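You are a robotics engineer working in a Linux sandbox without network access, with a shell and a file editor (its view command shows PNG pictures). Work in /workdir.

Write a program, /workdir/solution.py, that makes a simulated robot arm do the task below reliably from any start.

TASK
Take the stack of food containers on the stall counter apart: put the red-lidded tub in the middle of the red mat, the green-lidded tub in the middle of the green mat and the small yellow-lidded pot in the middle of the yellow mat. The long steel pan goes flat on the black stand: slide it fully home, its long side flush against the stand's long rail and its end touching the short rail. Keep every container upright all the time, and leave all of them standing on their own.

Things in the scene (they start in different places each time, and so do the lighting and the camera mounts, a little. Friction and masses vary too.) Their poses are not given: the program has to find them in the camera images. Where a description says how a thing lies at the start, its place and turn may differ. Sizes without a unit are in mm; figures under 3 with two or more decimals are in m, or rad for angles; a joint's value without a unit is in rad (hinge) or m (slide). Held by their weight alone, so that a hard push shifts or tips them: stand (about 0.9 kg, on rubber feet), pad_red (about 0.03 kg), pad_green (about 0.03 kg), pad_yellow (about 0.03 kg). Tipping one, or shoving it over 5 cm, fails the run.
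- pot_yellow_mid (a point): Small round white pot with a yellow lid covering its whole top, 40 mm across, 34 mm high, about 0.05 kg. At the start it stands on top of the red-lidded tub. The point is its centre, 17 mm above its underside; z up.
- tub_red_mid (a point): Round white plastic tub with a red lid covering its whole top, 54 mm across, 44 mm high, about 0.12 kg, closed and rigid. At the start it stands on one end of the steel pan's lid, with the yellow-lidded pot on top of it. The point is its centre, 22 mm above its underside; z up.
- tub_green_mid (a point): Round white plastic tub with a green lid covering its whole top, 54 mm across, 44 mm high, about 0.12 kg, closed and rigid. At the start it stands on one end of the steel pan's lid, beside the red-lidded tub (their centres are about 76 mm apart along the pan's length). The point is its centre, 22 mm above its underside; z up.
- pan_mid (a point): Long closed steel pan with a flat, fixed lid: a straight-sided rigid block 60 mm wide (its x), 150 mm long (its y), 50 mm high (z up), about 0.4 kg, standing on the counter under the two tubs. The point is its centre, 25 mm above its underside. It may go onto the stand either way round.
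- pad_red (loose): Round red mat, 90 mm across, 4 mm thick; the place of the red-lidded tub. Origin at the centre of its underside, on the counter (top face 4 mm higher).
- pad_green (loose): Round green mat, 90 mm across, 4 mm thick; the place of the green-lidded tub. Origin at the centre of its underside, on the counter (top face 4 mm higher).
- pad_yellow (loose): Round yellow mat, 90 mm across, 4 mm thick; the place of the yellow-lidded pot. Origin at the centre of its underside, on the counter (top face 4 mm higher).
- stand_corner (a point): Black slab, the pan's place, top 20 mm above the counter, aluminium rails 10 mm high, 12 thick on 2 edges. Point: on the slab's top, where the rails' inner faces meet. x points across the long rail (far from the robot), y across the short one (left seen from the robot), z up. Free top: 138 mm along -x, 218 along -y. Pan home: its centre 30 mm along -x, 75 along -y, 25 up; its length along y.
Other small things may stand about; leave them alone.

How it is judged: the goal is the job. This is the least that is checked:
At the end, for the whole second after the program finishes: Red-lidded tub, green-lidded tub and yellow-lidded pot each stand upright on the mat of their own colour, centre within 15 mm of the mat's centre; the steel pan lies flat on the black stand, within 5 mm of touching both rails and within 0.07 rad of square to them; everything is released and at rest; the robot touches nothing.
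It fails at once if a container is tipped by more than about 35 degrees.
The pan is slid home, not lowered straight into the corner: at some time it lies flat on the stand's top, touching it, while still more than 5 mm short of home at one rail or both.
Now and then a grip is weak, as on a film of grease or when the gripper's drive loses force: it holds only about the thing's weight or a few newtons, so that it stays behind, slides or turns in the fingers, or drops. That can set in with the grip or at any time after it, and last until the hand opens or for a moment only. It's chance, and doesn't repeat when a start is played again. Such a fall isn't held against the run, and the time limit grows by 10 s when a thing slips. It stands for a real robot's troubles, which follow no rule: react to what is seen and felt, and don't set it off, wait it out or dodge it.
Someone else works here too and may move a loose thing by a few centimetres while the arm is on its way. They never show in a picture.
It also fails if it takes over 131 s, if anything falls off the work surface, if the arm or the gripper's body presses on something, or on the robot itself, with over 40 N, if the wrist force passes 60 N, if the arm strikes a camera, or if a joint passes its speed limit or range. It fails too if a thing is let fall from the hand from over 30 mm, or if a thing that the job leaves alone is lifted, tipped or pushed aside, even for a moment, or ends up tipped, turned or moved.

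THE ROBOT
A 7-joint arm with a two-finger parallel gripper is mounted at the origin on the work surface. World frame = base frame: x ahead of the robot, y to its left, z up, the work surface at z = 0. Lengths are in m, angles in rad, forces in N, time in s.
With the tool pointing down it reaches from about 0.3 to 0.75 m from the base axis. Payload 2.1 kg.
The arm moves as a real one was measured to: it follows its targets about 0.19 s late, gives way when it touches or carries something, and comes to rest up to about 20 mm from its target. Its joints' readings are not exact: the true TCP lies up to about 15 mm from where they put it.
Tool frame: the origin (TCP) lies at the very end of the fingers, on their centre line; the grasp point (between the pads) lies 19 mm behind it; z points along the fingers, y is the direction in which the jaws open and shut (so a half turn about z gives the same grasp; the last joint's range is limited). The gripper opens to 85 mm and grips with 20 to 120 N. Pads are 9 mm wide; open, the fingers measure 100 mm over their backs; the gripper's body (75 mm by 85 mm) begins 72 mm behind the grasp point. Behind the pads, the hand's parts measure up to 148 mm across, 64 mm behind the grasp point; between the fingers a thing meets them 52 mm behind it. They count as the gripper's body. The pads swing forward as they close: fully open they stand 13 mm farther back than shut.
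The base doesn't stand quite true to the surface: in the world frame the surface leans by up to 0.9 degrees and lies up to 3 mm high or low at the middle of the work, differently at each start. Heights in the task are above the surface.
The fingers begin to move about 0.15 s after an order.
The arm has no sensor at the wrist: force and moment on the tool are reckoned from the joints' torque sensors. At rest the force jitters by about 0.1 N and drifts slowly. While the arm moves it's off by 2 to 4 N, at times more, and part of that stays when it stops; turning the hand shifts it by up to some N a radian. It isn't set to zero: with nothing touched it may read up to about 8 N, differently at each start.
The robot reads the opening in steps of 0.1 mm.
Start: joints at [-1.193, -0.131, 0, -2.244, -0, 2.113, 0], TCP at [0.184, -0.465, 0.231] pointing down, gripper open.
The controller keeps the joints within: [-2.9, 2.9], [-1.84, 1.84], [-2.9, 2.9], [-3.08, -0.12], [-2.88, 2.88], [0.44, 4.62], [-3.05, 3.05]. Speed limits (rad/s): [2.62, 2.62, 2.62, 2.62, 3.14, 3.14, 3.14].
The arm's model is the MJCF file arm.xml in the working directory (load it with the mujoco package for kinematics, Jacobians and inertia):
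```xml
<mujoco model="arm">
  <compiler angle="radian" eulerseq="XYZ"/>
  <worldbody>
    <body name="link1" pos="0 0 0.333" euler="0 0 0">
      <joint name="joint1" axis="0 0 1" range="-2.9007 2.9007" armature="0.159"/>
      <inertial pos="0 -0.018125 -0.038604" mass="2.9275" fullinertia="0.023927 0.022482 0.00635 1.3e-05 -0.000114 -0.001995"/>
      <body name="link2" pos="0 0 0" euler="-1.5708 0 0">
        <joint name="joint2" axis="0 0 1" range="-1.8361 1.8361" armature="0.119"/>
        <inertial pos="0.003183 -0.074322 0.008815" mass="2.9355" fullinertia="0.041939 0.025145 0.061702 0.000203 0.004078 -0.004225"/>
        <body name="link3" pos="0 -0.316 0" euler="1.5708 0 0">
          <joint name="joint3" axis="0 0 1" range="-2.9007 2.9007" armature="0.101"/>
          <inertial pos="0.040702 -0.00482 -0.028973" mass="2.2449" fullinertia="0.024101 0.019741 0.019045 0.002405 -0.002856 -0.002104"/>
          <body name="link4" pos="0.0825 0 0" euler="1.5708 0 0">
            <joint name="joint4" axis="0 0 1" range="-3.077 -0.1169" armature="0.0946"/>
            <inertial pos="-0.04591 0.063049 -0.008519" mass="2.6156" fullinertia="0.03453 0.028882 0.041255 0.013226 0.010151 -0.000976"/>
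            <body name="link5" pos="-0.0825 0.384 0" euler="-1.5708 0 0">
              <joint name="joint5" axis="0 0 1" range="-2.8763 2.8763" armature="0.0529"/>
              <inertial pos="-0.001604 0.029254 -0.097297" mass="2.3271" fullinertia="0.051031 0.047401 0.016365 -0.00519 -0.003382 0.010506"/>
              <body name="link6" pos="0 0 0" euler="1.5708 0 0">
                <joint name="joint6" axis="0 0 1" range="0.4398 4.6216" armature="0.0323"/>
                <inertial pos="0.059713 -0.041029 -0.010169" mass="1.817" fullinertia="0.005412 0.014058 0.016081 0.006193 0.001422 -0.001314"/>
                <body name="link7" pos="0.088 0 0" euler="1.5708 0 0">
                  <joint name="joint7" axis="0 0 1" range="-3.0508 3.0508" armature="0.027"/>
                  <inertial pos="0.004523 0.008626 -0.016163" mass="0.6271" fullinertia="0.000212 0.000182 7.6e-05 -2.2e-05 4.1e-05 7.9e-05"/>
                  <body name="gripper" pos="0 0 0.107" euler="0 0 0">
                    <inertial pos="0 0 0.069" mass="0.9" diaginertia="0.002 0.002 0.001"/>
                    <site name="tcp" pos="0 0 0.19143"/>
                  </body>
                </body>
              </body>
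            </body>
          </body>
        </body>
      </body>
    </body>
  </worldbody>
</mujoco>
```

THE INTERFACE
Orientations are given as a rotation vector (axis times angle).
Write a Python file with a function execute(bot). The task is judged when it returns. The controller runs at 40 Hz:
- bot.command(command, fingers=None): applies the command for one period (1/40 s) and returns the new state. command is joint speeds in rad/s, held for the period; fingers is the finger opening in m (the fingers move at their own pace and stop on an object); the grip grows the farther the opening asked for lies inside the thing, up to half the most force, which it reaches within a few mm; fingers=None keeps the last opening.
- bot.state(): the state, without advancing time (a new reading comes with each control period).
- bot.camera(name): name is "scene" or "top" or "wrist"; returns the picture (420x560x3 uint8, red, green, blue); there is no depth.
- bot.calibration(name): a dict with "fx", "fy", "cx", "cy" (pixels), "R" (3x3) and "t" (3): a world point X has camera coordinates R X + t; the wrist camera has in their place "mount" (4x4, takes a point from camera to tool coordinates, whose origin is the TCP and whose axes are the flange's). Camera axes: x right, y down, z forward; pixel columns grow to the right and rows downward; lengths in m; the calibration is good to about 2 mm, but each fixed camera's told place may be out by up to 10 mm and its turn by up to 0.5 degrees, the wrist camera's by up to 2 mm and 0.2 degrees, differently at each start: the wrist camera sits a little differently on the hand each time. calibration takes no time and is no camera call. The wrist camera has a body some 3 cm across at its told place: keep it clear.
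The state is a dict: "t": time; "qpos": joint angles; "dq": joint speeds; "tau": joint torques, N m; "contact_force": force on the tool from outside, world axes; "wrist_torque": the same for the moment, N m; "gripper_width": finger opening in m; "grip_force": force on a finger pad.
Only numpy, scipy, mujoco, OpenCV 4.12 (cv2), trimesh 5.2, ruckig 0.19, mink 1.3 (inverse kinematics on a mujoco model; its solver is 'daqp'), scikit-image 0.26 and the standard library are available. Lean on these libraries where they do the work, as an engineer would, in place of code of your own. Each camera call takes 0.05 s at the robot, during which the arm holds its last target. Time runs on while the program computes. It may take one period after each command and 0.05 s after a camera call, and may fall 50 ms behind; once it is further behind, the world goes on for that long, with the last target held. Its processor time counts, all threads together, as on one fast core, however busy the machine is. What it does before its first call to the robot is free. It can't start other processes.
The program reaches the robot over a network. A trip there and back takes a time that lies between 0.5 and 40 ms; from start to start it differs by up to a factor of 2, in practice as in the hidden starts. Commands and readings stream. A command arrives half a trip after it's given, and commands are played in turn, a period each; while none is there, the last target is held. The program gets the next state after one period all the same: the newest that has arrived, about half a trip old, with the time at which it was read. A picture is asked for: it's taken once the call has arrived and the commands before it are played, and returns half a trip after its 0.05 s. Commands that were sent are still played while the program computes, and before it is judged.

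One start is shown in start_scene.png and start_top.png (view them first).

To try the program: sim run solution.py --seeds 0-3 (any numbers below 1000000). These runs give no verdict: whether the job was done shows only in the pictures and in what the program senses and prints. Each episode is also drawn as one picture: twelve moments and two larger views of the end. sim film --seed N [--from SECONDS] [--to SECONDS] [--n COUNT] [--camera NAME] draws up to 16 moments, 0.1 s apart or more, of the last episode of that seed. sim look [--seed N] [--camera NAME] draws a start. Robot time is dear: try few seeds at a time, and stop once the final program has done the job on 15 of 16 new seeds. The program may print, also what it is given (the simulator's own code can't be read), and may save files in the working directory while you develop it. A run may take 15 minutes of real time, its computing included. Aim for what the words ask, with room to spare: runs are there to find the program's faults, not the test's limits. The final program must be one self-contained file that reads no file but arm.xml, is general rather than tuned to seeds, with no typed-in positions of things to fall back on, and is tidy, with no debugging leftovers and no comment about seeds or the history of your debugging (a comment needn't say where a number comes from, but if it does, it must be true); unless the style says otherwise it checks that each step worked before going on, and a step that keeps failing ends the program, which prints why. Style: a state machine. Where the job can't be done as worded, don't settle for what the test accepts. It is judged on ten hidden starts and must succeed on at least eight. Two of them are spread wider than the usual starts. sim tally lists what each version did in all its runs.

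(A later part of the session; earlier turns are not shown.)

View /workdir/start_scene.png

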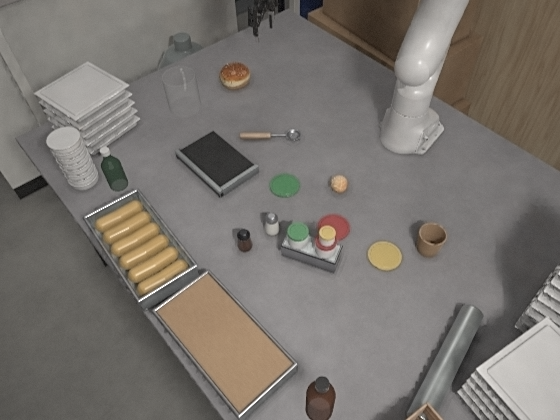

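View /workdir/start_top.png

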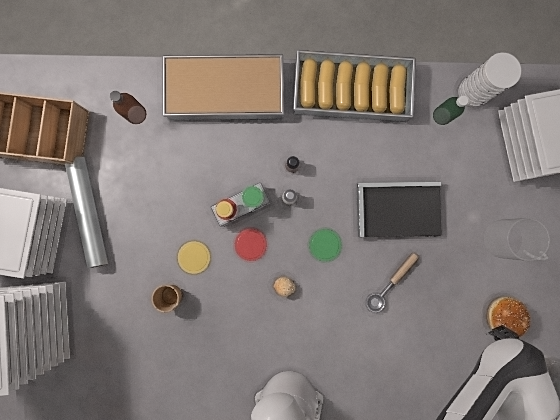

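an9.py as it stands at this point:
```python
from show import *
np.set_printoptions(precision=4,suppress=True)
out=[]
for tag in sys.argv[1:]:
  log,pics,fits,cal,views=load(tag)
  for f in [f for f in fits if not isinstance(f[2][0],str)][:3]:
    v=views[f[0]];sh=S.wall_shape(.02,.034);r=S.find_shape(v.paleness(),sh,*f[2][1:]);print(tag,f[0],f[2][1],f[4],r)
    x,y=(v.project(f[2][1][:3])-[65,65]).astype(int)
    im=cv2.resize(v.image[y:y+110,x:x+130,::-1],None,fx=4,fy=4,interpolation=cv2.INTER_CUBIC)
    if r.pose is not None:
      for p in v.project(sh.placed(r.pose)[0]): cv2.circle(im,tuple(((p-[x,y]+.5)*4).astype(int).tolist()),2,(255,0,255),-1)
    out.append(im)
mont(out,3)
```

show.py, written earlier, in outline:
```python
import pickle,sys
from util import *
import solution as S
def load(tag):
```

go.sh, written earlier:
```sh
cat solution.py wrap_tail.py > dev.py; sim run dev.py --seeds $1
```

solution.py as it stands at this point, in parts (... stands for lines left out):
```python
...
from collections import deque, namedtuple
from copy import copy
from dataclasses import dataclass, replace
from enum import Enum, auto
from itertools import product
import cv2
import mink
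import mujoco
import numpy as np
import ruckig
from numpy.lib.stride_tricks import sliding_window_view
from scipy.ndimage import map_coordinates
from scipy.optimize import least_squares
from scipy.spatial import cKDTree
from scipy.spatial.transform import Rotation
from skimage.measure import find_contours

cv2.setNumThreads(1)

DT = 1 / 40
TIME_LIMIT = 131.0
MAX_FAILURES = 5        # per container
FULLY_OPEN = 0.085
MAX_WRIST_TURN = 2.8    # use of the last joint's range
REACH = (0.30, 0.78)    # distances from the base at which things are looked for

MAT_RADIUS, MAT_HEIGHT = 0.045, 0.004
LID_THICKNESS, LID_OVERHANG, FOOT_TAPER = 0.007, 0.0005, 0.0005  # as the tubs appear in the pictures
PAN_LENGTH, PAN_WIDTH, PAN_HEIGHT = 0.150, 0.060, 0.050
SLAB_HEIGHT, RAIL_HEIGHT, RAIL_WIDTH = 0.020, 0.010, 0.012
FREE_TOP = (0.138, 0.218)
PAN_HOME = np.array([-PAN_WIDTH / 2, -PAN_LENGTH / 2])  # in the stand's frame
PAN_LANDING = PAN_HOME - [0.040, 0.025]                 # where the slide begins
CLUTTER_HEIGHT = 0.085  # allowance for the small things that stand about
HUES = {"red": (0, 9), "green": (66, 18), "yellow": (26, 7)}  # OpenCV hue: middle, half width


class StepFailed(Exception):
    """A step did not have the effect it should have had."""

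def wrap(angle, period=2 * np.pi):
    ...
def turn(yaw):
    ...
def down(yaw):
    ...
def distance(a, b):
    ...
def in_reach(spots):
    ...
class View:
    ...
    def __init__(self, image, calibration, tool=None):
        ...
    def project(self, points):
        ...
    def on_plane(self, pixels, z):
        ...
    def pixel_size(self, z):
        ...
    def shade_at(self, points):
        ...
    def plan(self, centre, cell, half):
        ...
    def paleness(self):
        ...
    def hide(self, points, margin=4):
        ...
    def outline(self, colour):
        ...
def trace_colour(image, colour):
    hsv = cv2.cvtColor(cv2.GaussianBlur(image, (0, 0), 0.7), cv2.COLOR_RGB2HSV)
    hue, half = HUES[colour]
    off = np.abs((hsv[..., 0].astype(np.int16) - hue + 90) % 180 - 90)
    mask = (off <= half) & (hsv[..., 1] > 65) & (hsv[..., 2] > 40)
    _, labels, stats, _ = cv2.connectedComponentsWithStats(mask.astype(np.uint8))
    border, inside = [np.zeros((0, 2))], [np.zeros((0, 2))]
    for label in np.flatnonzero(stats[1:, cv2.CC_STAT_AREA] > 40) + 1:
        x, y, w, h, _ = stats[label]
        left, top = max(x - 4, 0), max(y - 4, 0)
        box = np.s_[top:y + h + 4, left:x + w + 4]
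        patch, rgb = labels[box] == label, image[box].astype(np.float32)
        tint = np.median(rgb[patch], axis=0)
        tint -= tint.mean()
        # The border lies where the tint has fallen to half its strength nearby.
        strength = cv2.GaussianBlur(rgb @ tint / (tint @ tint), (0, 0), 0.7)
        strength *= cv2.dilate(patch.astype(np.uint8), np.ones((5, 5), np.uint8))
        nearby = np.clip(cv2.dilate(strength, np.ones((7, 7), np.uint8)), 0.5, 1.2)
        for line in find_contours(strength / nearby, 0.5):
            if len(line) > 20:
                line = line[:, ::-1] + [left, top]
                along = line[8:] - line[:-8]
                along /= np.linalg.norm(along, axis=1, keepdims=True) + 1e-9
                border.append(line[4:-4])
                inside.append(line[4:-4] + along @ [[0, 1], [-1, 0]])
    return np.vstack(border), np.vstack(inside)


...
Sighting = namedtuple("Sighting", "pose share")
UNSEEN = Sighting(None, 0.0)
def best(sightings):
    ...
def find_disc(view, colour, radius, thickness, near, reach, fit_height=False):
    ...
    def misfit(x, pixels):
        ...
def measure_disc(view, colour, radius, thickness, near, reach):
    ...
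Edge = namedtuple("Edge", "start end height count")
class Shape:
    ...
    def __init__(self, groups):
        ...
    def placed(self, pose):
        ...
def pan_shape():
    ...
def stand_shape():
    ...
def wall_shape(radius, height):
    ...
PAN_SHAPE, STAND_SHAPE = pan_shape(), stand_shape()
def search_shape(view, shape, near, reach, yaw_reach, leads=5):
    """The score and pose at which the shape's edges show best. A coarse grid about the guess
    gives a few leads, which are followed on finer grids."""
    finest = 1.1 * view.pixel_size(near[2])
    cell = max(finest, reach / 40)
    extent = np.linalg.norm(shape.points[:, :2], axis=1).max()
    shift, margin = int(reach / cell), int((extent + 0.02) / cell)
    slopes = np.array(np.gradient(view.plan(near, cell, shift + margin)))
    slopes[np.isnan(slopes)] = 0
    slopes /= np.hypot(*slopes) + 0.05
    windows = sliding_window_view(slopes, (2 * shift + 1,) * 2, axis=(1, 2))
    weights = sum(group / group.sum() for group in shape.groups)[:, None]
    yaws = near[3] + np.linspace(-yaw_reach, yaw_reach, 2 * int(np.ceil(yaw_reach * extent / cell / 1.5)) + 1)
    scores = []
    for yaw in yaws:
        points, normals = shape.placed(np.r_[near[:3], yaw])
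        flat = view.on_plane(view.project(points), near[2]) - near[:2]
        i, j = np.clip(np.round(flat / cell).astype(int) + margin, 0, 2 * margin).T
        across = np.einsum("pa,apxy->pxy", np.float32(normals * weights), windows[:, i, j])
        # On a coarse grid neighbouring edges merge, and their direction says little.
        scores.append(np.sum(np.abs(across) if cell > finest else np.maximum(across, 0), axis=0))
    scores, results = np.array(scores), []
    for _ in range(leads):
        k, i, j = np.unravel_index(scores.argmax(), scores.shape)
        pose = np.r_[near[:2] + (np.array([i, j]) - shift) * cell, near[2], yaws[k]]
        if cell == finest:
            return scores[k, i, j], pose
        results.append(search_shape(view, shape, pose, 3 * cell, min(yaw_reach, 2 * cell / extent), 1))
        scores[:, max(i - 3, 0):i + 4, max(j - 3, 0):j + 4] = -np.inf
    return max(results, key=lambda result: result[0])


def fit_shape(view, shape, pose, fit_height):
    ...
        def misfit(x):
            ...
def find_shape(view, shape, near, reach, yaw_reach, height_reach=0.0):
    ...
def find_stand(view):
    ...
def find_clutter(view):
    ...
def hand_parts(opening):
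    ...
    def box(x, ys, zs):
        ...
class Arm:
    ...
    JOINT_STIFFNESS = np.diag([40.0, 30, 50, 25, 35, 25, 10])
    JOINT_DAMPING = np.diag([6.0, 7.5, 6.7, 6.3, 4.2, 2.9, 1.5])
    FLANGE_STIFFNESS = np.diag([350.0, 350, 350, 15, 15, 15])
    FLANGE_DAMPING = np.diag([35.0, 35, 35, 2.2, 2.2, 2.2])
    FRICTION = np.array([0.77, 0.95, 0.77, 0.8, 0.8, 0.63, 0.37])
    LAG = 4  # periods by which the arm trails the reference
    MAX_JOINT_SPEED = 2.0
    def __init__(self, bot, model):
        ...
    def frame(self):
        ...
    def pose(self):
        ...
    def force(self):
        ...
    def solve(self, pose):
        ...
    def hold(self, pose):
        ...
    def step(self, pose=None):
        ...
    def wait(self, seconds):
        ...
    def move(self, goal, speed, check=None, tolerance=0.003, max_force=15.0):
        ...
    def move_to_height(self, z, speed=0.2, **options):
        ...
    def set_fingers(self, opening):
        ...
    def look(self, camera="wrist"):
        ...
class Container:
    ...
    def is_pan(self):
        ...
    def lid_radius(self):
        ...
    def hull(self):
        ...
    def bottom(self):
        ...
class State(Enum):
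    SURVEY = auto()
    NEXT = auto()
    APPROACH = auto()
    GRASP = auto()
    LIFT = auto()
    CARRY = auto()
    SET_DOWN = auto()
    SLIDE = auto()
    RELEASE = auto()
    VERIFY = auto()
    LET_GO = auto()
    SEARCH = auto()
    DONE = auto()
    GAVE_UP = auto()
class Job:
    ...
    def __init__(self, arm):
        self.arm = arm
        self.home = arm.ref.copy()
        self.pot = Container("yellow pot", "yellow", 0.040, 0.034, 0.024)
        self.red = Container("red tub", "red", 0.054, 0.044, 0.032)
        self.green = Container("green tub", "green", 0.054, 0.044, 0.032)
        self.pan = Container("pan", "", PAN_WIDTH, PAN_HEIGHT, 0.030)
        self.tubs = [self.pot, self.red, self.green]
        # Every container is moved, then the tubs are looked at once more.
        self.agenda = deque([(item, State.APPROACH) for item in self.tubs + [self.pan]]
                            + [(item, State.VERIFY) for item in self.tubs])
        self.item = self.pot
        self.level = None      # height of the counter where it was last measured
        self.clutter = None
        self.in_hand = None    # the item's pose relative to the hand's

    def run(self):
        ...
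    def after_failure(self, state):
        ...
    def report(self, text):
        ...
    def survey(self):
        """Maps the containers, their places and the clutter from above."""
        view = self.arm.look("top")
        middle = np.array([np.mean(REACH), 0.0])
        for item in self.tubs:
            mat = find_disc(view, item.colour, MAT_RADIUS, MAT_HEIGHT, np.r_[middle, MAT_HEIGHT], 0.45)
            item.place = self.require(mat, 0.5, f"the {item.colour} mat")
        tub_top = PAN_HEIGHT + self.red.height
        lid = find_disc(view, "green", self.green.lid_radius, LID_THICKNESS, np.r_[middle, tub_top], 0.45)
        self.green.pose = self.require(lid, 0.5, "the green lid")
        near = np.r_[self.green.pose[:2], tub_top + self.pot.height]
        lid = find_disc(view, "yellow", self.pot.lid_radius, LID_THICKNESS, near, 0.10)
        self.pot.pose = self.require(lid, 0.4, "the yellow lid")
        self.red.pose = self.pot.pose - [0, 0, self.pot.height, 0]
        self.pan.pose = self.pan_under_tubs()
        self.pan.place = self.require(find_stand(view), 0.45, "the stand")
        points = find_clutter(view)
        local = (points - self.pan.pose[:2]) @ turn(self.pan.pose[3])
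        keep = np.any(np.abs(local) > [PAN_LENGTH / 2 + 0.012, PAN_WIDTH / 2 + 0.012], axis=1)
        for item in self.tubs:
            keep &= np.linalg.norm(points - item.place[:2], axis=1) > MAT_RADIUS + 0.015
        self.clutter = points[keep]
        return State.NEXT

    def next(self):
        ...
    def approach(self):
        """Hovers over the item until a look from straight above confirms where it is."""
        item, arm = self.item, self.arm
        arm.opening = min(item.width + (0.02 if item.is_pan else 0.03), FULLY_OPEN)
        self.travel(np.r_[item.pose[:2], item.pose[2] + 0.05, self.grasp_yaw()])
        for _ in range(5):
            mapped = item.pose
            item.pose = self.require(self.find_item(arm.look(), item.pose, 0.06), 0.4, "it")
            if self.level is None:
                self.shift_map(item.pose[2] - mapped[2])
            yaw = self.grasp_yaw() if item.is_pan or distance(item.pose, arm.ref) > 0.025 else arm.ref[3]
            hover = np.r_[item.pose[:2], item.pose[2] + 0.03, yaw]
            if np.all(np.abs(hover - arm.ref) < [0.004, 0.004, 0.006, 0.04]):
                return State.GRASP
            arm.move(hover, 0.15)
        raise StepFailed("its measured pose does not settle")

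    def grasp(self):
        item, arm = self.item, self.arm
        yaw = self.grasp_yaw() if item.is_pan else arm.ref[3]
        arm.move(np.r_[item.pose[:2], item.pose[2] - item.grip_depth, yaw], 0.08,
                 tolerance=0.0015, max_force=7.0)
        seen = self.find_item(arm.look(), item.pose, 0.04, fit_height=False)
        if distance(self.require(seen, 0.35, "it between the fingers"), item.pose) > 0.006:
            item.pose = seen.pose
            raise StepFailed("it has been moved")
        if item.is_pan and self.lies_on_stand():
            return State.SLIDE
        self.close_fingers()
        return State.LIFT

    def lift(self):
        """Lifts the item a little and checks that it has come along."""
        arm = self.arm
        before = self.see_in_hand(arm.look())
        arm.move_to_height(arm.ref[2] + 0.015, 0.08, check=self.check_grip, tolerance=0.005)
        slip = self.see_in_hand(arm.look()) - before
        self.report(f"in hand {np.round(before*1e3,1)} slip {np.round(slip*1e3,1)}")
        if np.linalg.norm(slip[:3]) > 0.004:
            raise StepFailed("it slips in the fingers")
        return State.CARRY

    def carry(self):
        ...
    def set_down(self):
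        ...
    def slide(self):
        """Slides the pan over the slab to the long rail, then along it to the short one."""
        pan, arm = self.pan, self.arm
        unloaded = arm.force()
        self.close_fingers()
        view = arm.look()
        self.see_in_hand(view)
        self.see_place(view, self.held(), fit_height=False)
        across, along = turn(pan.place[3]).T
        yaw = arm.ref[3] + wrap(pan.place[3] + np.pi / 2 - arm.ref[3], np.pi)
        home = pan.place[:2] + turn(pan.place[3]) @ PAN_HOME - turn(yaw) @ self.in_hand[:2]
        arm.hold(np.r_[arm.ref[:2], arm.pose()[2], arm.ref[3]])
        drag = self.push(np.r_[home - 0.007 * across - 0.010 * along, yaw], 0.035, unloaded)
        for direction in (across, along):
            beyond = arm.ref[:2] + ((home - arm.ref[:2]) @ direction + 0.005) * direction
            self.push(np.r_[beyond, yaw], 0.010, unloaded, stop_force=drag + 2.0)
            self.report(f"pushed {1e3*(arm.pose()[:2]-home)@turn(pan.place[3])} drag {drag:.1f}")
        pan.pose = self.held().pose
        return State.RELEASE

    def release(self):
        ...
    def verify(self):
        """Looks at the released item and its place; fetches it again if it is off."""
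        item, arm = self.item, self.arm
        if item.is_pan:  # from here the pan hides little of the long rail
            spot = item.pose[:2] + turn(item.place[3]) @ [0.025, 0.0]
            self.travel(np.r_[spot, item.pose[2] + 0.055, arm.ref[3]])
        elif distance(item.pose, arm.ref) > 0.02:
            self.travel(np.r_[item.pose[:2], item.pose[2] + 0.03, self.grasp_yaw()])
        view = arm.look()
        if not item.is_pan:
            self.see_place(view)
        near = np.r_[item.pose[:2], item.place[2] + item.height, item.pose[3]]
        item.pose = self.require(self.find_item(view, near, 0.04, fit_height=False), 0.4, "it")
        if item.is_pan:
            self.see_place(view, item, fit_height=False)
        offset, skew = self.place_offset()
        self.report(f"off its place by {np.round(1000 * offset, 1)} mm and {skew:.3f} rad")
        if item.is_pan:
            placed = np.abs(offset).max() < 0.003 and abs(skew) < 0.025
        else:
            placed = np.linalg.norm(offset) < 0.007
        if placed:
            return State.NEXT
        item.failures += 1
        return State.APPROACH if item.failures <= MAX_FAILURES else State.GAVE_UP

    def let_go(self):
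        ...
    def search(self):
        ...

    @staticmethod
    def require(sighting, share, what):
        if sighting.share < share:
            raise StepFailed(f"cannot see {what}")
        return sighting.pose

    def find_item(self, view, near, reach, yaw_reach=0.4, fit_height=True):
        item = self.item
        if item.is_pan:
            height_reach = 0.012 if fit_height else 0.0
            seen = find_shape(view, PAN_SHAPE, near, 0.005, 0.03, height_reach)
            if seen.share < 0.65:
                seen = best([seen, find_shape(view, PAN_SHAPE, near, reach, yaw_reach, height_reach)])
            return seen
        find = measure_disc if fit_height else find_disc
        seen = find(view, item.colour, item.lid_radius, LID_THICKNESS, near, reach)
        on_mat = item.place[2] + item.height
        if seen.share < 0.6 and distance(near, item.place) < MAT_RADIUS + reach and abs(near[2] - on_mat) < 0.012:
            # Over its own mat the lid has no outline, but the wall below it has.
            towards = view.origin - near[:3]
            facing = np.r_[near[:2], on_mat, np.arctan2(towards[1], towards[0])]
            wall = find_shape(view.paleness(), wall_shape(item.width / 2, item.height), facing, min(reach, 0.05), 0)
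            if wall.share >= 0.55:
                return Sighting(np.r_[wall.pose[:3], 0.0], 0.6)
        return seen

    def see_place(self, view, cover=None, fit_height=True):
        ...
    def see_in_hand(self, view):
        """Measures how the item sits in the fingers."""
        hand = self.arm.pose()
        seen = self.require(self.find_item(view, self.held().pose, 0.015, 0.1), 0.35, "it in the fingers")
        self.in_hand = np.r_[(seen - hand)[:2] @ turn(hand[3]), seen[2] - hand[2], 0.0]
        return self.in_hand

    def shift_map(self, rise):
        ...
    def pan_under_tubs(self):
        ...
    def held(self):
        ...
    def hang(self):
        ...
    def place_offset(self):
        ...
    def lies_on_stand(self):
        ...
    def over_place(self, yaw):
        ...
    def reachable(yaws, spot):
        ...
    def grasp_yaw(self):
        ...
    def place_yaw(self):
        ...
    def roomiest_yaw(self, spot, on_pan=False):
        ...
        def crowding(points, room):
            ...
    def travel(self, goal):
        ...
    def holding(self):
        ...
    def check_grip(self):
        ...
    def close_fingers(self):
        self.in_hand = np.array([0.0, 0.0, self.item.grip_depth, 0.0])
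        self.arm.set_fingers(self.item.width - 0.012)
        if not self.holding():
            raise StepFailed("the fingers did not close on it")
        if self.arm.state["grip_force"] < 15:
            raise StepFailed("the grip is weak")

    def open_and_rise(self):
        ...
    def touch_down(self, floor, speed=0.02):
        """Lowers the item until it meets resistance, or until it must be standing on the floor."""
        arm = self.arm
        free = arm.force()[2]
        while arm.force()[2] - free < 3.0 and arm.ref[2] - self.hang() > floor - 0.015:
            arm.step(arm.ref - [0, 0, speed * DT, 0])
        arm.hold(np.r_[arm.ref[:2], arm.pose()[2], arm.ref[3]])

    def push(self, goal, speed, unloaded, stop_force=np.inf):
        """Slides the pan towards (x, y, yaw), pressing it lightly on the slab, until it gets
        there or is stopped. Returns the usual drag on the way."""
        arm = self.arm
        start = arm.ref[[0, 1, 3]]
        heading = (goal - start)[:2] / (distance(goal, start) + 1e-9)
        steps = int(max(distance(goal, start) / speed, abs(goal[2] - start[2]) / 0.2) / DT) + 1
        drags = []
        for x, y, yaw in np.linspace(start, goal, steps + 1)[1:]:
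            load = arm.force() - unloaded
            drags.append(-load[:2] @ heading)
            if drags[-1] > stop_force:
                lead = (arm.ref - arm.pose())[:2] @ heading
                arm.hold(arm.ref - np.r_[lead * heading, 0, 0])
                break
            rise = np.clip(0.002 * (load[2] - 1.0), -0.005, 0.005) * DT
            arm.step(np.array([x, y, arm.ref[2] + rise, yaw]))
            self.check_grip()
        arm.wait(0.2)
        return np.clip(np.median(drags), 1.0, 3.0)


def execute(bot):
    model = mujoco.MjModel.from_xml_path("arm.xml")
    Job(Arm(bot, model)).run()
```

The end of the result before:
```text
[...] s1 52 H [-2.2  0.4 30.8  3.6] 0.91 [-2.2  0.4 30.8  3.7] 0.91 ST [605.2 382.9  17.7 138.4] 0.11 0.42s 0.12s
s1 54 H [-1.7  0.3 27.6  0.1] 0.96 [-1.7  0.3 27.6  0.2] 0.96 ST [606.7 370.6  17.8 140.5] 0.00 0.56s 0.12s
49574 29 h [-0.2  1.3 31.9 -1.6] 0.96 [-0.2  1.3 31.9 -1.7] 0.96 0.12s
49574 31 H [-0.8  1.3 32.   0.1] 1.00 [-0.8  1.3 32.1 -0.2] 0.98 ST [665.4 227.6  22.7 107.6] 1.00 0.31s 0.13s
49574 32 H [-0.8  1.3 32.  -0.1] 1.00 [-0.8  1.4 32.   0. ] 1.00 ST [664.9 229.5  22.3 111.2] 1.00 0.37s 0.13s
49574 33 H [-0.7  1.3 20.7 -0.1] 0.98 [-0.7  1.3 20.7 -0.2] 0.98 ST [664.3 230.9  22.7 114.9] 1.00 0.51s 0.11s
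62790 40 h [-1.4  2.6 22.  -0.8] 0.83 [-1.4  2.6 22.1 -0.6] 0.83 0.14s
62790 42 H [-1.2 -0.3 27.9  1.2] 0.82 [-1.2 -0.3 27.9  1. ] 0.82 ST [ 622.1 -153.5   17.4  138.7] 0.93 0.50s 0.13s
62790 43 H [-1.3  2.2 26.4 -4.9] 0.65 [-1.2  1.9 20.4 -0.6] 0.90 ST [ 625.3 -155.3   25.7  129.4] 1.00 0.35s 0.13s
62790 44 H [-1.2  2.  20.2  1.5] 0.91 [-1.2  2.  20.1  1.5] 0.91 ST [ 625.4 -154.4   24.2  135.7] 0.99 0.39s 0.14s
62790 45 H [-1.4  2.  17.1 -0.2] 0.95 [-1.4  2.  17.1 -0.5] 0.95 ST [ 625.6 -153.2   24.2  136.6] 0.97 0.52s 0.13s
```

```bash
cd /workdir; python - <<'E'
s=open('solution.py').read()
def rep(a,b):
    global s
    assert s.count(a)==1,a
    s=s.replace(a,b)
def block(a,b,new):
    global s
    i=s.index(a);j=s.index(b,i);s=s[:i]+new+s[j:]
rep("np.hypot(*slopes) + 0.05","np.hypot(*slopes) + 0.02")
block("    def find_item(self","        on_mat =",'''    def find_item(self, view, near, reach, yaw_reach=0.4, fit_height=True, pan_height_reach=0.003):
        """Finds the item near a pose. The pan's double rim makes its apparent size ambiguous,
        so its height is looked for close to the expected one only."""
        item, hand_yaw = self.item, self.arm.ref[3]
        if item.is_pan:
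            near = np.r_[near[:3], hand_yaw + wrap(near[3] - hand_yaw, np.pi)]
            seen = find_shape(view, PAN_SHAPE, near, 0.005, 0.03, 0.003 * fit_height)
            if seen.share < 0.6:
                wide = find_shape(view, PAN_SHAPE, near, reach, yaw_reach, pan_height_reach * fit_height)
                seen = best([seen, wide])
            return seen
        find = measure_disc if fit_height else find_disc
        seen = find(view, item.colour, item.lid_radius, LID_THICKNESS, near, reach)
''')
rep('''        seen = self.require(self.find_item(view, self.held().pose, 0.015, 0.1), 0.35, "it in the fingers")
''','''        sighting = self.find_item(view, self.held().pose, 0.015, 0.1, pan_height_reach=0.015)
        seen = self.require(sighting, 0.35, "it in the fingers")
''')
rep('seen, 0.35, "it between','seen, 0.3, "it between')
rep('''        self.close_fingers()
        return State.LIFT''','''        if item is self.green and item.failures == 0:
            self.pan.pose[2] = item.bottom + 0.001
        self.close_fingers()
        return State.LIFT''')
rep("item.pose[2] + 0.055, arm.ref[3]])","item.pose[2] + 0.035, arm.ref[3]])")
block("        drag = self.push(","        pan.pose = self.held",'''        self.push(np.r_[home - 0.008 * across - 0.010 * along, yaw], 0.035, unloaded)
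        for direction in (across, along):
            beyond = arm.ref[:2] + ((home - arm.ref[:2]) @ direction + OVERTRAVEL) * direction
            self.push(np.r_[beyond, yaw], 0.010, unloaded, to_rail=True)
            self.report(f"pushed {1e3*(arm.pose()[:2]-home)@turn(pan.place[3])}")
''')
rep("CLUTTER_HEIGHT = 0.085","OVERTRAVEL = 0.005      # how far beyond its seen place a rail is felt for\nCLUTTER_HEIGHT = 0.085")
block("    def push(self","def execute",'''    def push(self, goal, speed, unloaded, to_rail=False):
        """Slides the pan towards (x, y, yaw), pressing it lightly on the slab. The stand gives
        way to a few newtons, so near a rail a small rise in the drag ends the push."""
        arm = self.arm
        start = arm.ref[[0, 1, 3]]
        heading = (goal - start)[:2] / (distance(goal, start) + 1e-9)
        steps = int(max(distance(goal, start) / speed, abs(goal[2] - start[2]) / 0.2) / DT) + 1
        drags = []
        for x, y, yaw in np.linspace(start, goal, steps + 1)[1:]:
            load, hand = arm.force() - unloaded, arm.pose()
            drags.append(-load[:2] @ heading)
            near_rail = (goal[:2] - hand[:2]) @ heading < OVERTRAVEL + 0.002
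            if to_rail and drags[-1] - np.median(drags) > (1.8 if near_rail else 5.0):
                arm.hold(arm.ref - np.r_[(arm.ref - hand)[:2] @ heading * heading, 0, 0])
                break
            rise = np.clip(0.002 * (load[2] - 1.0), -0.005, 0.005) * DT
            arm.step(np.array([x, y, arm.ref[2] + rise, yaw]))
            self.check_grip()
        arm.wait(0.2)


''')
open('solution.py','w').write(s)
E
python an9.py 48086 30869 | cut -c100-; python show.py 62790 p 34 43; cp m.png m2.png
for s in $(seq 100 129); do cp $(sim look --seed $s --camera top | awk '{print $2}') d/top_$s.png; done
cat > an16.py <<'E'
from show import *
import glob,time
cal=pickle.load(open('d/s1.pkl','rb'))[3];out=[]
for fn in sorted(glob.glob('d/top_*.png')):
    im=cv2.imread(fn);v=S.View(im[...,::-1].copy(),cal['top']);mid=np.array([.54,0]);o=[]
    def D(c,r,th,near,reach):
        x=S.find_disc(v,c,r,th,near,reach);draw(im,v,'find_disc',[c,r],x,(255,0,255));o.append('%.2f'%x.share);return x.pose
    for c in S.HUES: D(c,.045,.004,np.r_[mid,.004],.45)
    g=D('green',.0275,.007,np.r_[mid,.094],.45);y=D('yellow',.0205,.007,np.r_[g[:2],.128],.1);r=D('red',.0275,.007,np.r_[g[:2],.094],.1)
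    t0=time.time();st=S.find_stand(v);draw(im,v,'s',['stand'],st,(255,255,0));print(fn,*o,'st %.2f'%st.share,'%.3f %.3f r=%.2f'%(S.distance(g,y),S.distance(y,r),np.hypot(*y[:2])),np.round(st.pose,2),'%.2f'%(time.time()-t0))
    out.append(im[90:320,100:480])
mont(out,5)
E
OMP_NUM_THREADS=1 python an16.py
```

View /workdir/m.png

View /workdir/m2.png

```text
ghting(pose=array([0.5134, 0.0663, 0.0453, 1.6928]), share=np.float64(0.875))
ighting(pose=array([0.5137, 0.0623, 0.0413, 1.6618]), share=np.float64(0.5625))
ghting(pose=array([0.5136, 0.0658, 0.0613, 1.6618]), share=np.float64(0.5625))
0.375)) Sighting(pose=array([ 0.4575, -0.1849,  0.0388,  1.8432]), share=np.float64(0.9375))
(0.625)) Sighting(pose=array([ 0.4562, -0.1884,  0.0348,  1.8271]), share=np.float64(0.6875))
(0.5)) Sighting(pose=array([ 0.4552, -0.185 ,  0.0548,  1.8271]), share=np.float64(0.5625))
d/top_100.png 1.00 1.00 1.00 0.96 0.58 0.62 st 1.00 0.075 0.003 r=0.55 [ 0.71 -0.07  0.02  0.03] 0.48
d/top_101.png 0.96 0.96 1.00 0.96 0.62 0.67 st 0.98 0.073 0.005 r=0.54 [ 0.72 -0.03  0.02 -0.24] 0.44
d/top_102.png 1.00 0.96 1.00 0.96 0.67 0.54 st 1.00 0.074 0.002 r=0.61 [ 0.71 -0.03  0.02  0.03] 0.49
d/top_103.png 0.96 0.88 1.00 0.92 0.96 0.67 st 0.82 0.075 0.000 r=0.53 [0.53 0.42 0.02 0.26] 0.46
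d/top_104.png 0.96 1.00 0.96 0.88 0.67 0.62 st 0.98 0.074 0.002 r=0.50 [ 0.67 -0.17  0.02 -0.15] 0.45
d/top_105.png 1.00 0.88 0.96 0.92 0.92 0.67 st 0.82 0.074 0.004 r=0.58 [ 0.57  0.37  0.02 -0.05] 0.44
d/top_106.png 0.96 0.96 0.96 0.83 0.92 0.62 st 1.00 0.077 0.001 r=0.65 [ 0.63 -0.16  0.02 -0.18] 0.51
d/top_107.png 0.96 0.67 0.96 0.67 0.92 0.58 st 0.82 0.074 0.000 r=0.56 [ 0.67 -0.12  0.02 -0.2 ] 0.48
d/top_108.png 0.96 0.83 1.00 0.88 0.88 0.71 st 0.99 0.074 0.001 r=0.59 [ 0.66 -0.06  0.02 -0.16] 0.43
d/top_109.png 0.96 1.00 0.96 0.71 0.75 0.62 st 0.97 0.074 0.001 r=0.62 [ 0.6  -0.16  0.02 -0.11] 0.37
d/top_110.png 1.00 0.96 1.00 0.88 0.92 0.79 st 0.99 0.072 0.001 r=0.52 [0.69 0.   0.02 0.06] 0.37
d/top_111.png 1.00 1.00 1.00 0.79 0.96 0.67 st 0.82 0.070 0.003 r=0.56 [ 0.64  0.31  0.02 -0.03] 0.37
d/top_112.png 0.96 0.96 1.00 0.92 0.92 0.67 st 0.94 0.080 0.001 r=0.57 [0.65 0.32 0.02 0.29] 0.37
d/top_113.png 1.00 0.96 0.96 0.67 0.92 0.67 st 0.99 0.075 0.002 r=0.69 [ 0.7  -0.21  0.02 -0.16] 0.38
d/top_114.png 0.96 1.00 1.00 0.79 0.79 0.50 st 0.87 0.074 0.002 r=0.63 [ 0.68 -0.16  0.02 -0.16] 0.38
d/top_115.png 0.96 0.96 1.00 0.71 0.96 0.62 st 0.89 0.077 0.002 r=0.61 [ 0.62 -0.21  0.02 -0.16] 0.41
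d/top_116.png 1.00 1.00 0.96 0.67 0.92 0.62 st 1.00 0.076 0.002 r=0.53 [ 0.68 -0.22  0.02 -0.21] 0.40
d/top_117.png 1.00 0.96 0.96 0.92 0.88 0.67 st 0.84 0.074 0.002 r=0.54 [0.55 0.39 0.02 0.21] 0.42
d/top_118.png 0.96 0.96 1.00 0.96 0.96 0.62 st 0.97 0.073 0.001 r=0.65 [ 0.65 -0.14  0.02 -0.02] 0.47
d/top_119.png 1.00 1.00 1.00 0.71 0.92 0.58 st 0.96 0.075 0.002 r=0.69 [0.67 0.   0.02 0.11] 0.48
d/top_120.png 0.96 1.00 0.96 0.88 0.92 0.96 st 1.00 0.074 0.001 r=0.49 [ 0.68 -0.15  0.02  0.05] 0.49
d/top_121.png 0.96 1.00 1.00 0.96 0.67 0.62 st 0.84 0.075 0.003 r=0.55 [ 0.62  0.37  0.02 -0.02] 0.48
d/top_122.png 0.96 0.96 0.96 0.92 0.92 0.62 st 1.00 0.074 0.002 r=0.55 [ 0.66 -0.19  0.02 -0.16] 0.42
d/top_123.png 1.00 0.96 0.96 0.92 0.88 0.67 st 0.82 0.077 0.004 r=0.58 [ 0.61  0.35  0.02 -0.13] 0.44
d/top_124.png 0.92 0.96 0.96 0.79 0.75 0.67 st 0.97 0.070 0.002 r=0.53 [ 0.68 -0.17  0.02 -0.1 ] 0.43
d/top_125.png 0.96 0.96 0.96 0.42 0.96 0.58 st 1.00 0.068 0.002 r=0.62 [ 0.66 -0.1   0.02  0.14] 0.44
d/top_126.png 1.00 0.96 1.00 0.92 0.92 0.71 st 0.82 0.078 0.000 r=0.60 [0.69 0.27 0.02 0.01] 0.43
d/top_127.png 1.00 0.96 1.00 0.79 0.92 0.67 st 0.99 0.076 0.001 r=0.68 [ 0.66 -0.2   0.02 -0.01] 0.46
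d/top_128.png 0.96 0.88 1.00 0.88 0.92 0.79 st 0.88 0.074 0.002 r=0.55 [ 0.7  -0.01  0.02  0.13] 0.46
d/top_129.png 1.00 0.71 0.96 0.92 0.92 0.62 st 0.91 0.078 0.004 r=0.57 [0.62 0.2  0.02 0.21] 0.48
```

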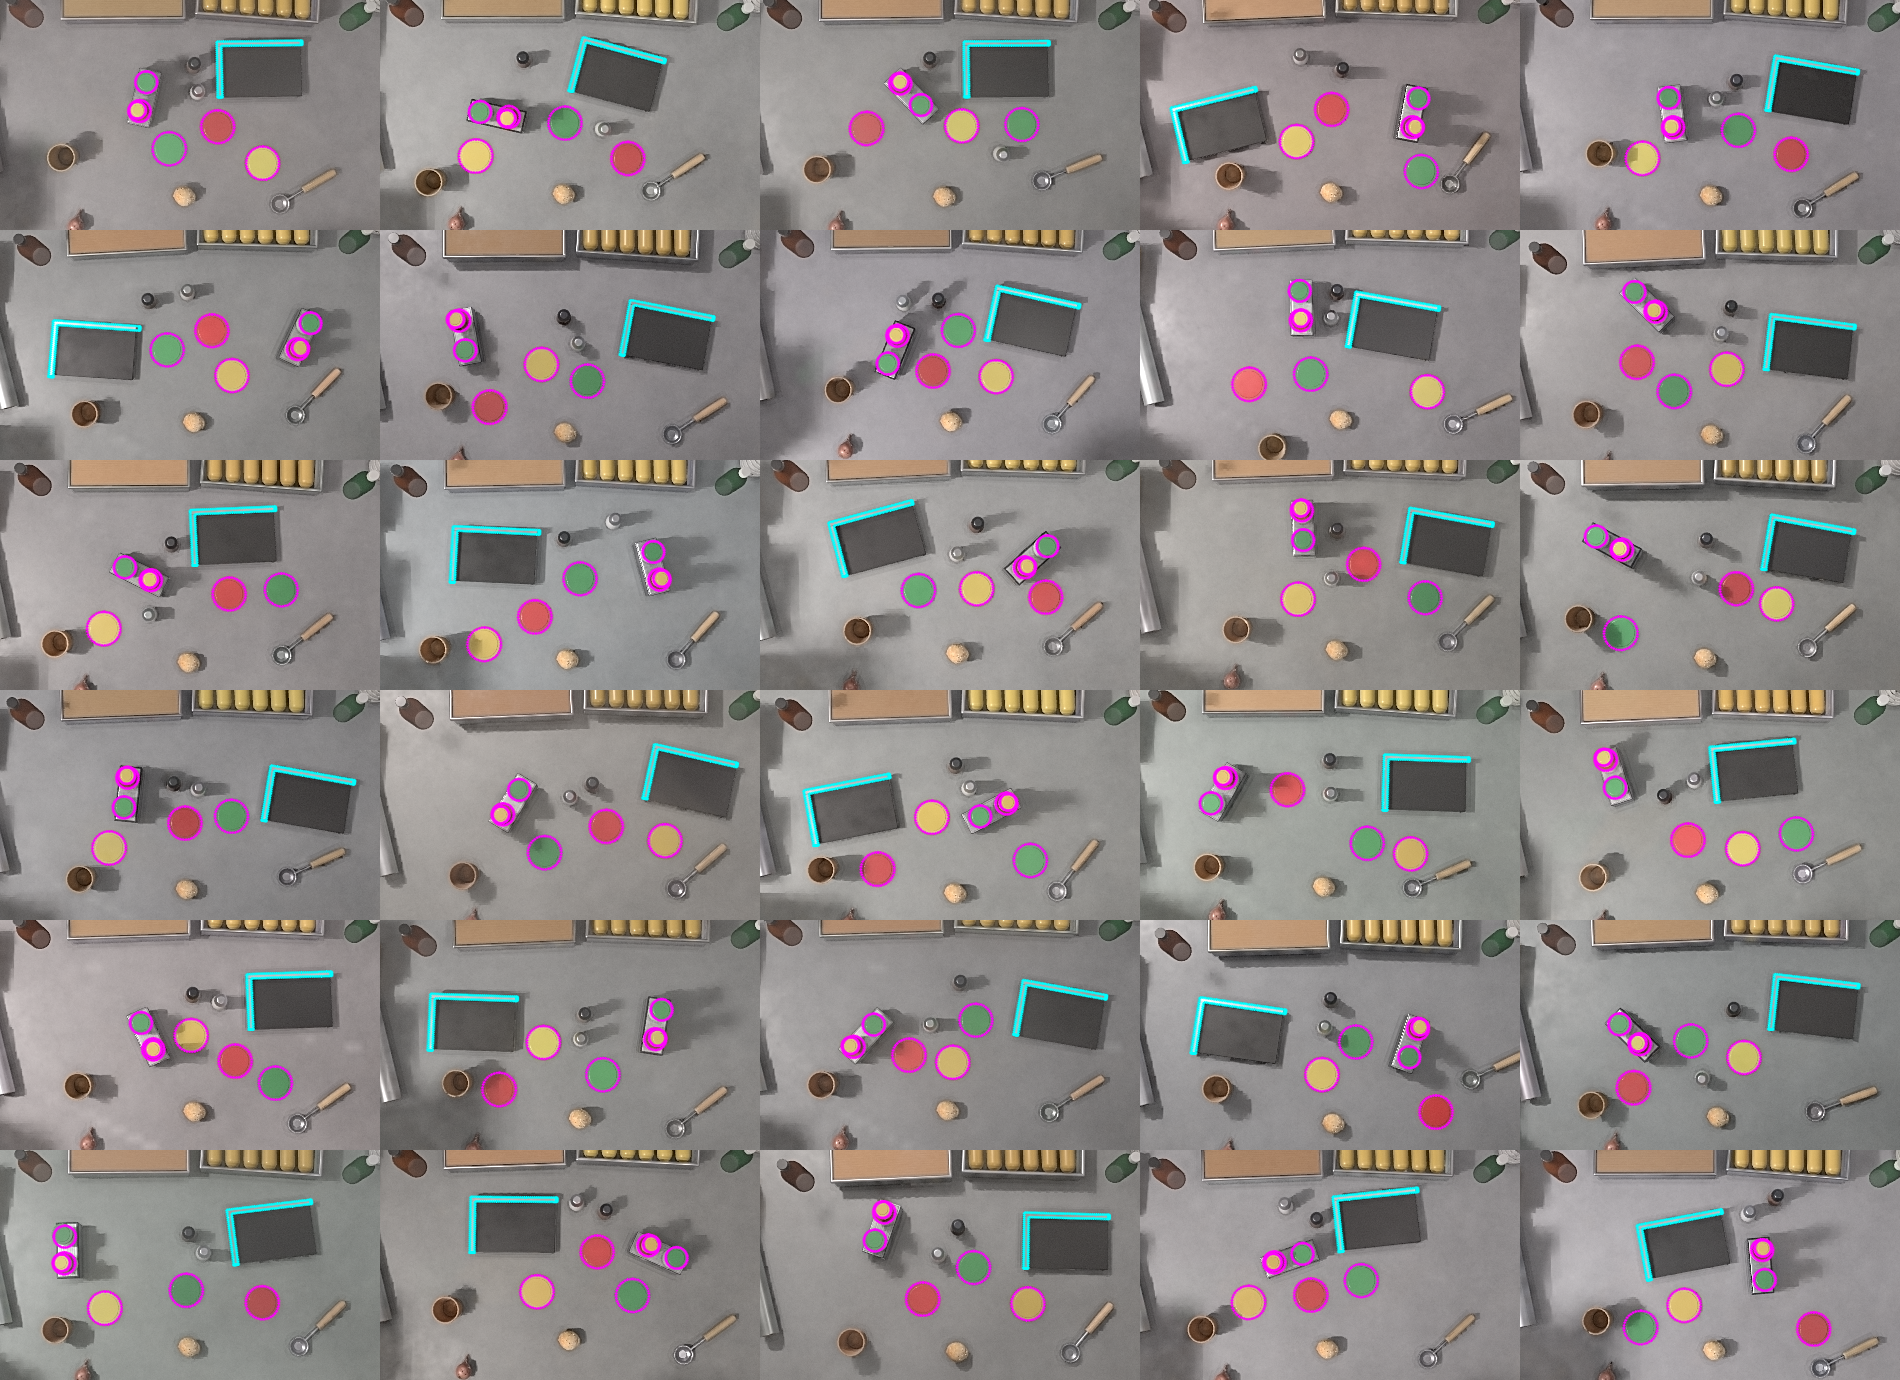

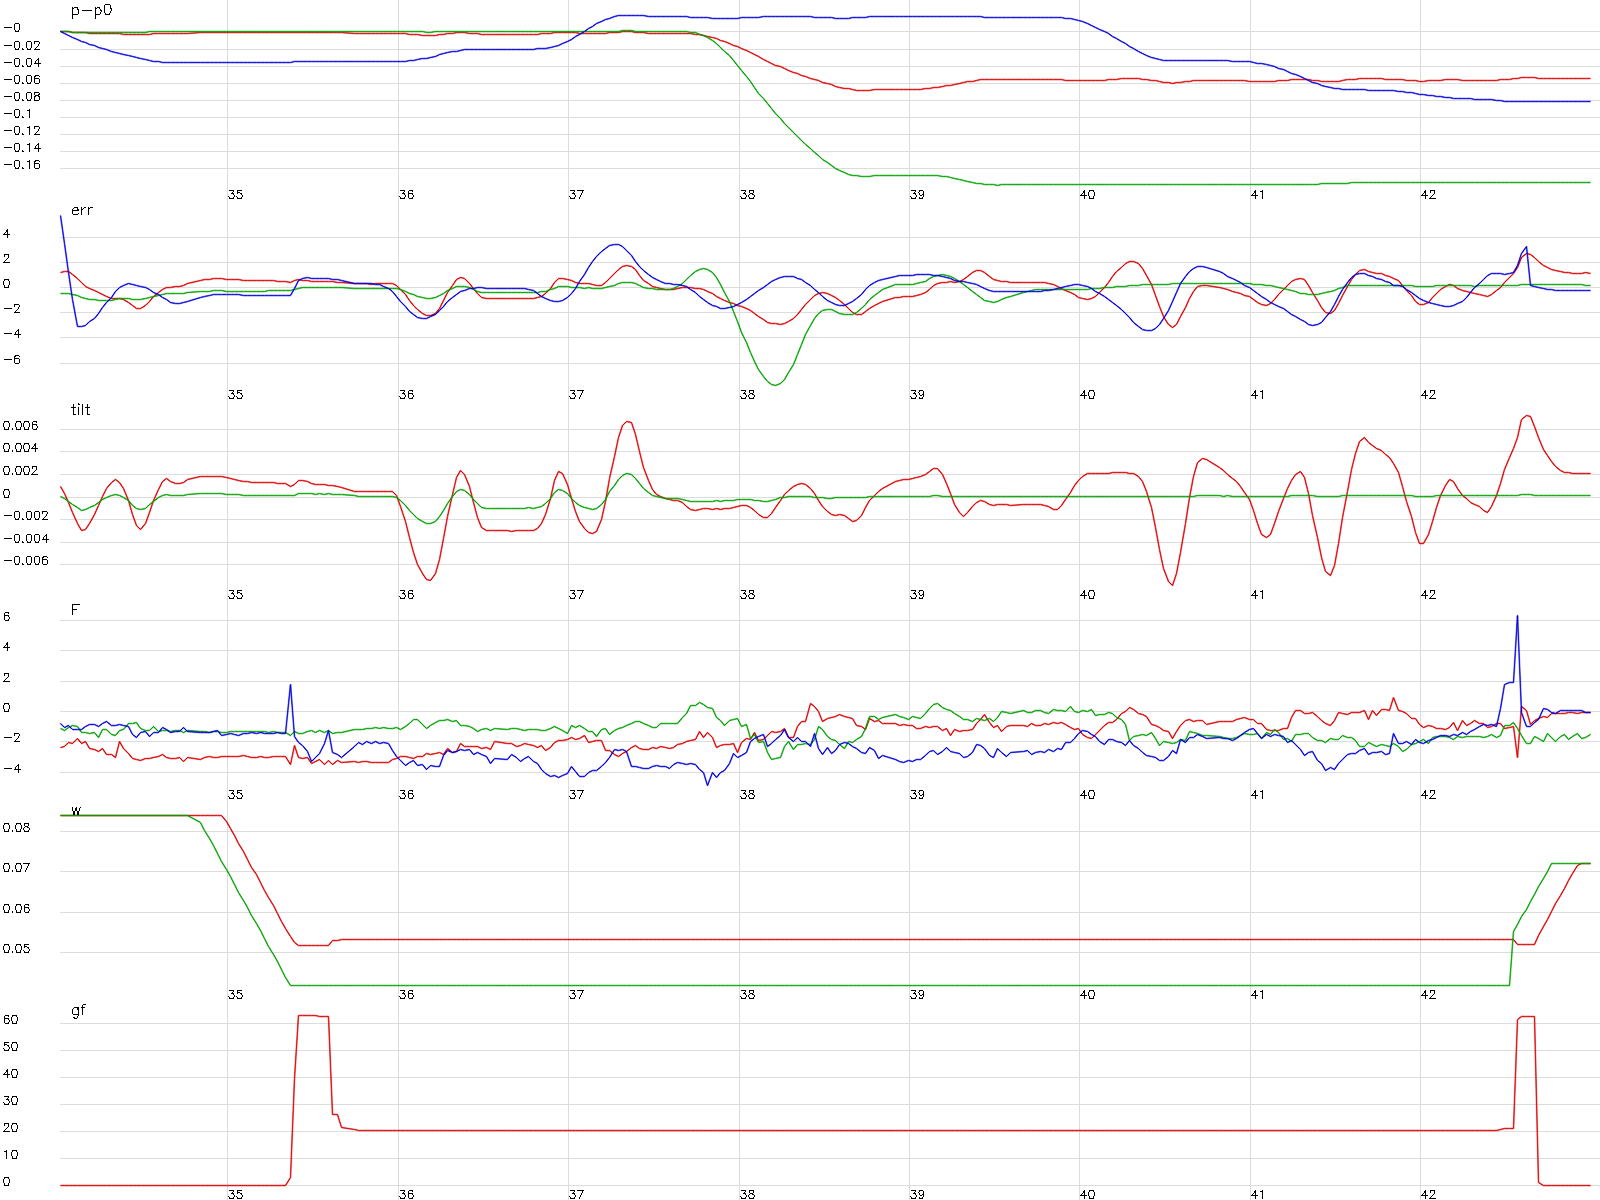

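```bash
cd /workdir; python - <<'E'
s=open('solution.py').read()
def rep(a,b):
    global s
    assert s.count(a)==1,a
    s=s.replace(a,b)
rep("hsv[..., 1] > 65","hsv[..., 1] > 50")
rep('lid, 0.5, "the green','lid, 0.35, "the green');rep('lid, 0.4, "the yellow','lid, 0.35, "the yellow')
rep("(0.02 if item.is_pan else 0.03)","(0.016 if item.is_pan else 0.028)")
rep("PAN_HEIGHT, 0.030)","PAN_HEIGHT, 0.028)")
rep('''            raise StepFailed("it slips in the fingers")
''','''            raise StepFailed("it slips in the fingers")
        if arm.state["grip_force"] < WEAK_GRIP:
            raise StepFailed("the grip is weak")
''')
rep('''        if self.arm.state["grip_force"] < 15:
''','''        if self.arm.state["grip_force"] < WEAK_GRIP:
''')
rep("MAX_WRIST_TURN = 2.8 ","WEAK_GRIP = 15.0        # N on a pad; a sound grip gives about 60\nMAX_WRIST_TURN = 2.8 ")
open('solution.py','w').write(s)
E
OMP_NUM_THREADS=1 python an16.py | cut -c1-60 | awk '{print $5,$6}' | sort | head -4; sh go.sh 107,108,112,120,103,125 > o; grep -vE ' place \[|touch|drawn|printed' o
```

```text
0.67 0.92
0.71 0.92
0.71 0.96
0.71 0.96
seed 107: ran (73.43 s, 1.93 s of it while the program computed)
  peaks (forces smoothed over 0.04 s; joint_speed as a share of its limit): {'wrist_N': 9.72, 'joint_speed': 0.51}
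       7.2 s  yellow pot: in hand [-1.1  2.  23.9  0. ] slip [ 0.2  0.1 -0.3  0. ]
      13.9 s  yellow pot: off its place by [ 0.7 -1.5] mm and 0.000 rad
      20.4 s  red tub: in hand [-1.4  2.  32.7  0. ] slip [ 0.  0. -0.  0.]
      27.3 s  red tub: off its place by [ 1.  -1.3] mm and 0.000 rad
      33.4 s  green tub: in hand [-1.9  1.9 32.8  0. ] slip [-0.   0.1 -0.   0. ]
      40.5 s  green tub: off its place by [ 0.3 -1.3] mm and 0.000 rad
      47.3 s  pan: in hand [-1.6  2.  27.   0. ] slip [ 0.1  0.1 -0.1  0. ]
      58.1 s  pan: pushed [ -0.0670784  -10.11700068]
      59.7 s  pan: pushed [-0.16602117  0.90777859]
      62.2 s  pan: off its place by [-0.6  0.9] mm and 0.005 rad
      65.4 s  yellow pot: off its place by [ 0.8 -1.4] mm and 0.000 rad
      68.4 s  red tub: off its place by [ 1.  -1.5] mm and 0.000 rad
      72.0 s  green tub: off its place by [ 0.3 -1.3] mm and 0.000 rad
      72.0 s  green tub: all containers are in their places
    log 17714
seed 108: ran (75.34 s, 1.89 s of it while the program computed)
  peaks (forces smoothed over 0.04 s; joint_speed as a share of its limit): {'wrist_N': 8.19, 'joint_speed': 0.48}; upsets: ['pad_red was moved 27 mm at 4.6 s']
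       7.0 s  yellow pot: in hand [-1.6  1.2 24.5  0. ] slip [ 0.6  0.4 -0.3  0. ]
      14.3 s  yellow pot: off its place by [ 0.3 -2.1] mm and 0.000 rad
      21.2 s  red tub: in hand [-1.9  1.4 32.1  0. ] slip [-0.   0.   0.1  0. ]
      29.4 s  red tub: off its place by [ 0.8 -1.4] mm and 0.000 rad
      36.0 s  green tub: in hand [-1.   1.7 32.4  0. ] slip [0. 0. 0. 0.]
      43.1 s  green tub: off its place by [ 2.2 -1.7] mm and 0.000 rad
      49.2 s  pan: in hand [-0.7  1.8 26.7  0. ] slip [ 0.1 -0.   0.2  0. ]
      59.9 s  pan: pushed [-1.11071446 -9.93541896]
      61.4 s  pan: pushed [-1.19799091  0.16277742]
      63.9 s  pan: off its place by [-2.1  0.2] mm and 0.007 rad
      67.1 s  yellow pot: off its place by [-0.2 -2.1] mm and 0.000 rad
      70.9 s  red tub: off its place by [ 0.7 -1.5] mm and 0.000 rad
      73.9 s  green tub: off its place by [ 2.4 -1.2] mm and 0.000 rad
      73.9 s  green tub: all containers are in their places
    log 59344
seed 112: ran (101.6 s, 3.73 s of it while the program computed)
  peaks (forces smoothed over 0.04 s; joint_speed as a share of its limit): {'wrist_N': 7.99, 'joint_speed': 0.49}
       6.6 s  yellow pot: in hand [-1.2  2.5 22.6  0. ] slip [ 0.3  0.2 -0.3  0. ]
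      13.6 s  yellow pot: off its place by [ 1.2 -0.9] mm and 0.000 rad
      19.8 s  red tub: in hand [-1.4  2.8 33.6  0. ] slip [ 0.1 -0.  -0.   0. ]
      27.5 s  red tub: off its place by [ 1.6 -1.5] mm and 0.000 rad
      33.6 s  green tub: in hand [ 0.2  2.8 33.7  0. ] slip [ 0.   0.1 -0.   0. ]
      42.1 s  green tub: off its place by [ 1.9 -1.2] mm and 0.000 rad
      48.6 s  pan: in hand [-1.1  2.7 26.4  0. ] slip [0.1 0.  0.1 0. ]
      60.6 s  pan: pushed [-1.69472625 -9.18285762]
      62.2 s  pan: pushed [-2.02092906  1.11003819]
      64.7 s  pan: VERIFY failed: cannot see the stand
      72.9 s  pan: pushed [-2.08502477 -9.4850928 ]
      74.5 s  pan: pushed [-2.46466513  1.19928598]
      77.0 s  pan: VERIFY failed: cannot see the stand
      85.4 s  pan: pushed [-1.94117057 -9.70022758]
      87.1 s  pan: pushed [-2.35200391  1.59425827]
      89.6 s  pan: off its place by [-1.7  1.2] mm and 0.004 rad
      93.2 s  yellow pot: off its place by [ 0.8 -1.3] mm and 0.000 rad
      96.2 s  red tub: off its place by [ 1.6 -1.3] mm and 0.000 rad
     100.1 s  green tub: off its place by [ 1.9 -0.9] mm and 0.000 rad
     100.1 s  green tub: all containers are in their places
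    log 82199
seed 120: ran (76.24 s, 1.96 s of it while the program computed)
  peaks (forces smoothed over 0.04 s; joint_speed as a share of its limit): {'wrist_N': 6.53, 'joint_speed': 0.53}
       7.2 s  yellow pot: in hand [ 0.9  0.5 23.2  0. ] slip [ 0.2  0.1 -0.5  0. ]
      14.0 s  yellow pot: off its place by [ 1.2 -1.1] mm and 0.000 rad
      20.5 s  red tub: in hand [-1.6  1.  33.6  0. ] slip [-0.1  0.  -0.   0. ]
      27.8 s  red tub: off its place by [ 0.4 -1.2] mm and 0.000 rad
      34.2 s  green tub: in hand [-1.2  0.8 33.2  0. ] slip [-0.3  0.1  0.4  0. ]
      42.0 s  green tub: off its place by [-0.1 -1.2] mm and 0.000 rad
      50.4 s  pan: in hand [ 0.8  0.8 29.   0. ] slip [ 0.1 -0.   0.1  0. ]
      61.3 s  pan: pushed [  0.42977362 -10.24531   ]
      62.9 s  pan: pushed [0.41571566 1.22366708]
      65.4 s  pan: off its place by [0.3 0.9] mm and 0.000 rad
      69.0 s  yellow pot: off its place by [ 1.3 -1. ] mm and 0.000 rad
      72.0 s  red tub: off its place by [ 0.5 -1.3] mm and 0.000 rad
      74.8 s  green tub: off its place by [-0.3 -1.2] mm and 0.000 rad
      74.8 s  green tub: all containers are in their places
    log 65253
seed 103: ran (78.08 s, 2.71 s of it while the program computed)
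  peaks (forces smoothed over 0.04 s; joint_speed as a share of its limit): {'wrist_N': 13.07, 'joint_speed': 0.63}; upsets: ['pad_red was moved 18 mm at 2.2 s']
       6.5 s  yellow pot: in hand [-0.1  2.7 23.   0. ] slip [ 0.5  0.  -0.5  0. ]
      14.4 s  yellow pot: off its place by [ 1.2 -1.8] mm and 0.000 rad
      21.2 s  red tub: in hand [-1.4  2.6 31.8  0. ] slip [ 0.2 -0.  -0.   0. ]
      29.5 s  red tub: off its place by [ 0.8 -2.2] mm and 0.000 rad
      35.8 s  green tub: in hand [-0.9  2.8 31.4  0. ] slip [ 0.3  0.  -0.3  0. ]
      43.7 s  green tub: off its place by [ 0.7 -1.1] mm and 0.000 rad
      50.1 s  pan: in hand [ 0.8  2.5 27.7  0. ] slip [ 0.1 -0.   0.1  0. ]
      62.7 s  pan: pushed [-1.75740067 -8.9846213 ]
      64.2 s  pan: pushed [-1.75202428  0.38880807]
      66.7 s  pan: off its place by [-1.   0.4] mm and 0.003 rad
      70.0 s  yellow pot: off its place by [ 1.2 -1.8] mm and 0.000 rad
      73.0 s  red tub: off its place by [ 0.8 -2.2] mm and 0.000 rad
      76.7 s  green tub: off its place by [ 0.7 -1. ] mm and 0.000 rad
      76.7 s  green tub: all containers are in their places
    log 30754
seed 125: ran (79.18 s, 2.06 s of it while the program computed)
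  peaks (forces smoothed over 0.04 s; joint_speed as a share of its limit): {'wrist_N': 9.74, 'joint_speed': 0.43}; upsets: ['pad_red was moved 32 mm at 1.7 s']
       7.6 s  yellow pot: in hand [-2.2  2.1 24.9  0. ] slip [ 0.8  0.3 -1.   0. ]
      14.4 s  yellow pot: off its place by [ 3.  -1.6] mm and 0.000 rad
      20.6 s  red tub: in hand [-2.4  2.3 33.9  0. ] slip [0.  0.1 0.  0. ]
      30.1 s  red tub: off its place by [ 1.3 -2.1] mm and 0.000 rad
      37.4 s  green tub: in hand [-1.7  2.3 33.   0. ] slip [ 0.1  0.1 -0.1  0. ]
      44.9 s  green tub: off its place by [ 1.2 -1.5] mm and 0.000 rad
      51.6 s  pan: in hand [-0.6  2.3 27.4  0. ] slip [ 0.1 -0.   0.2  0. ]
      63.0 s  pan: pushed [ -1.05568948 -10.1782273 ]
      64.7 s  pan: pushed [-1.2571642   0.82143053]
      67.2 s  pan: off its place by [-0.9  0.9] mm and 0.008 rad
      71.0 s  yellow pot: off its place by [ 3.1 -1.7] mm and 0.000 rad
      74.8 s  red tub: off its place by [ 1.2 -2.1] mm and 0.000 rad
      77.7 s  green tub: off its place by [ 1.2 -1.6] mm and 0.000 rad
      77.7 s  green tub: all containers are in their places
    log 51683
6 run
```

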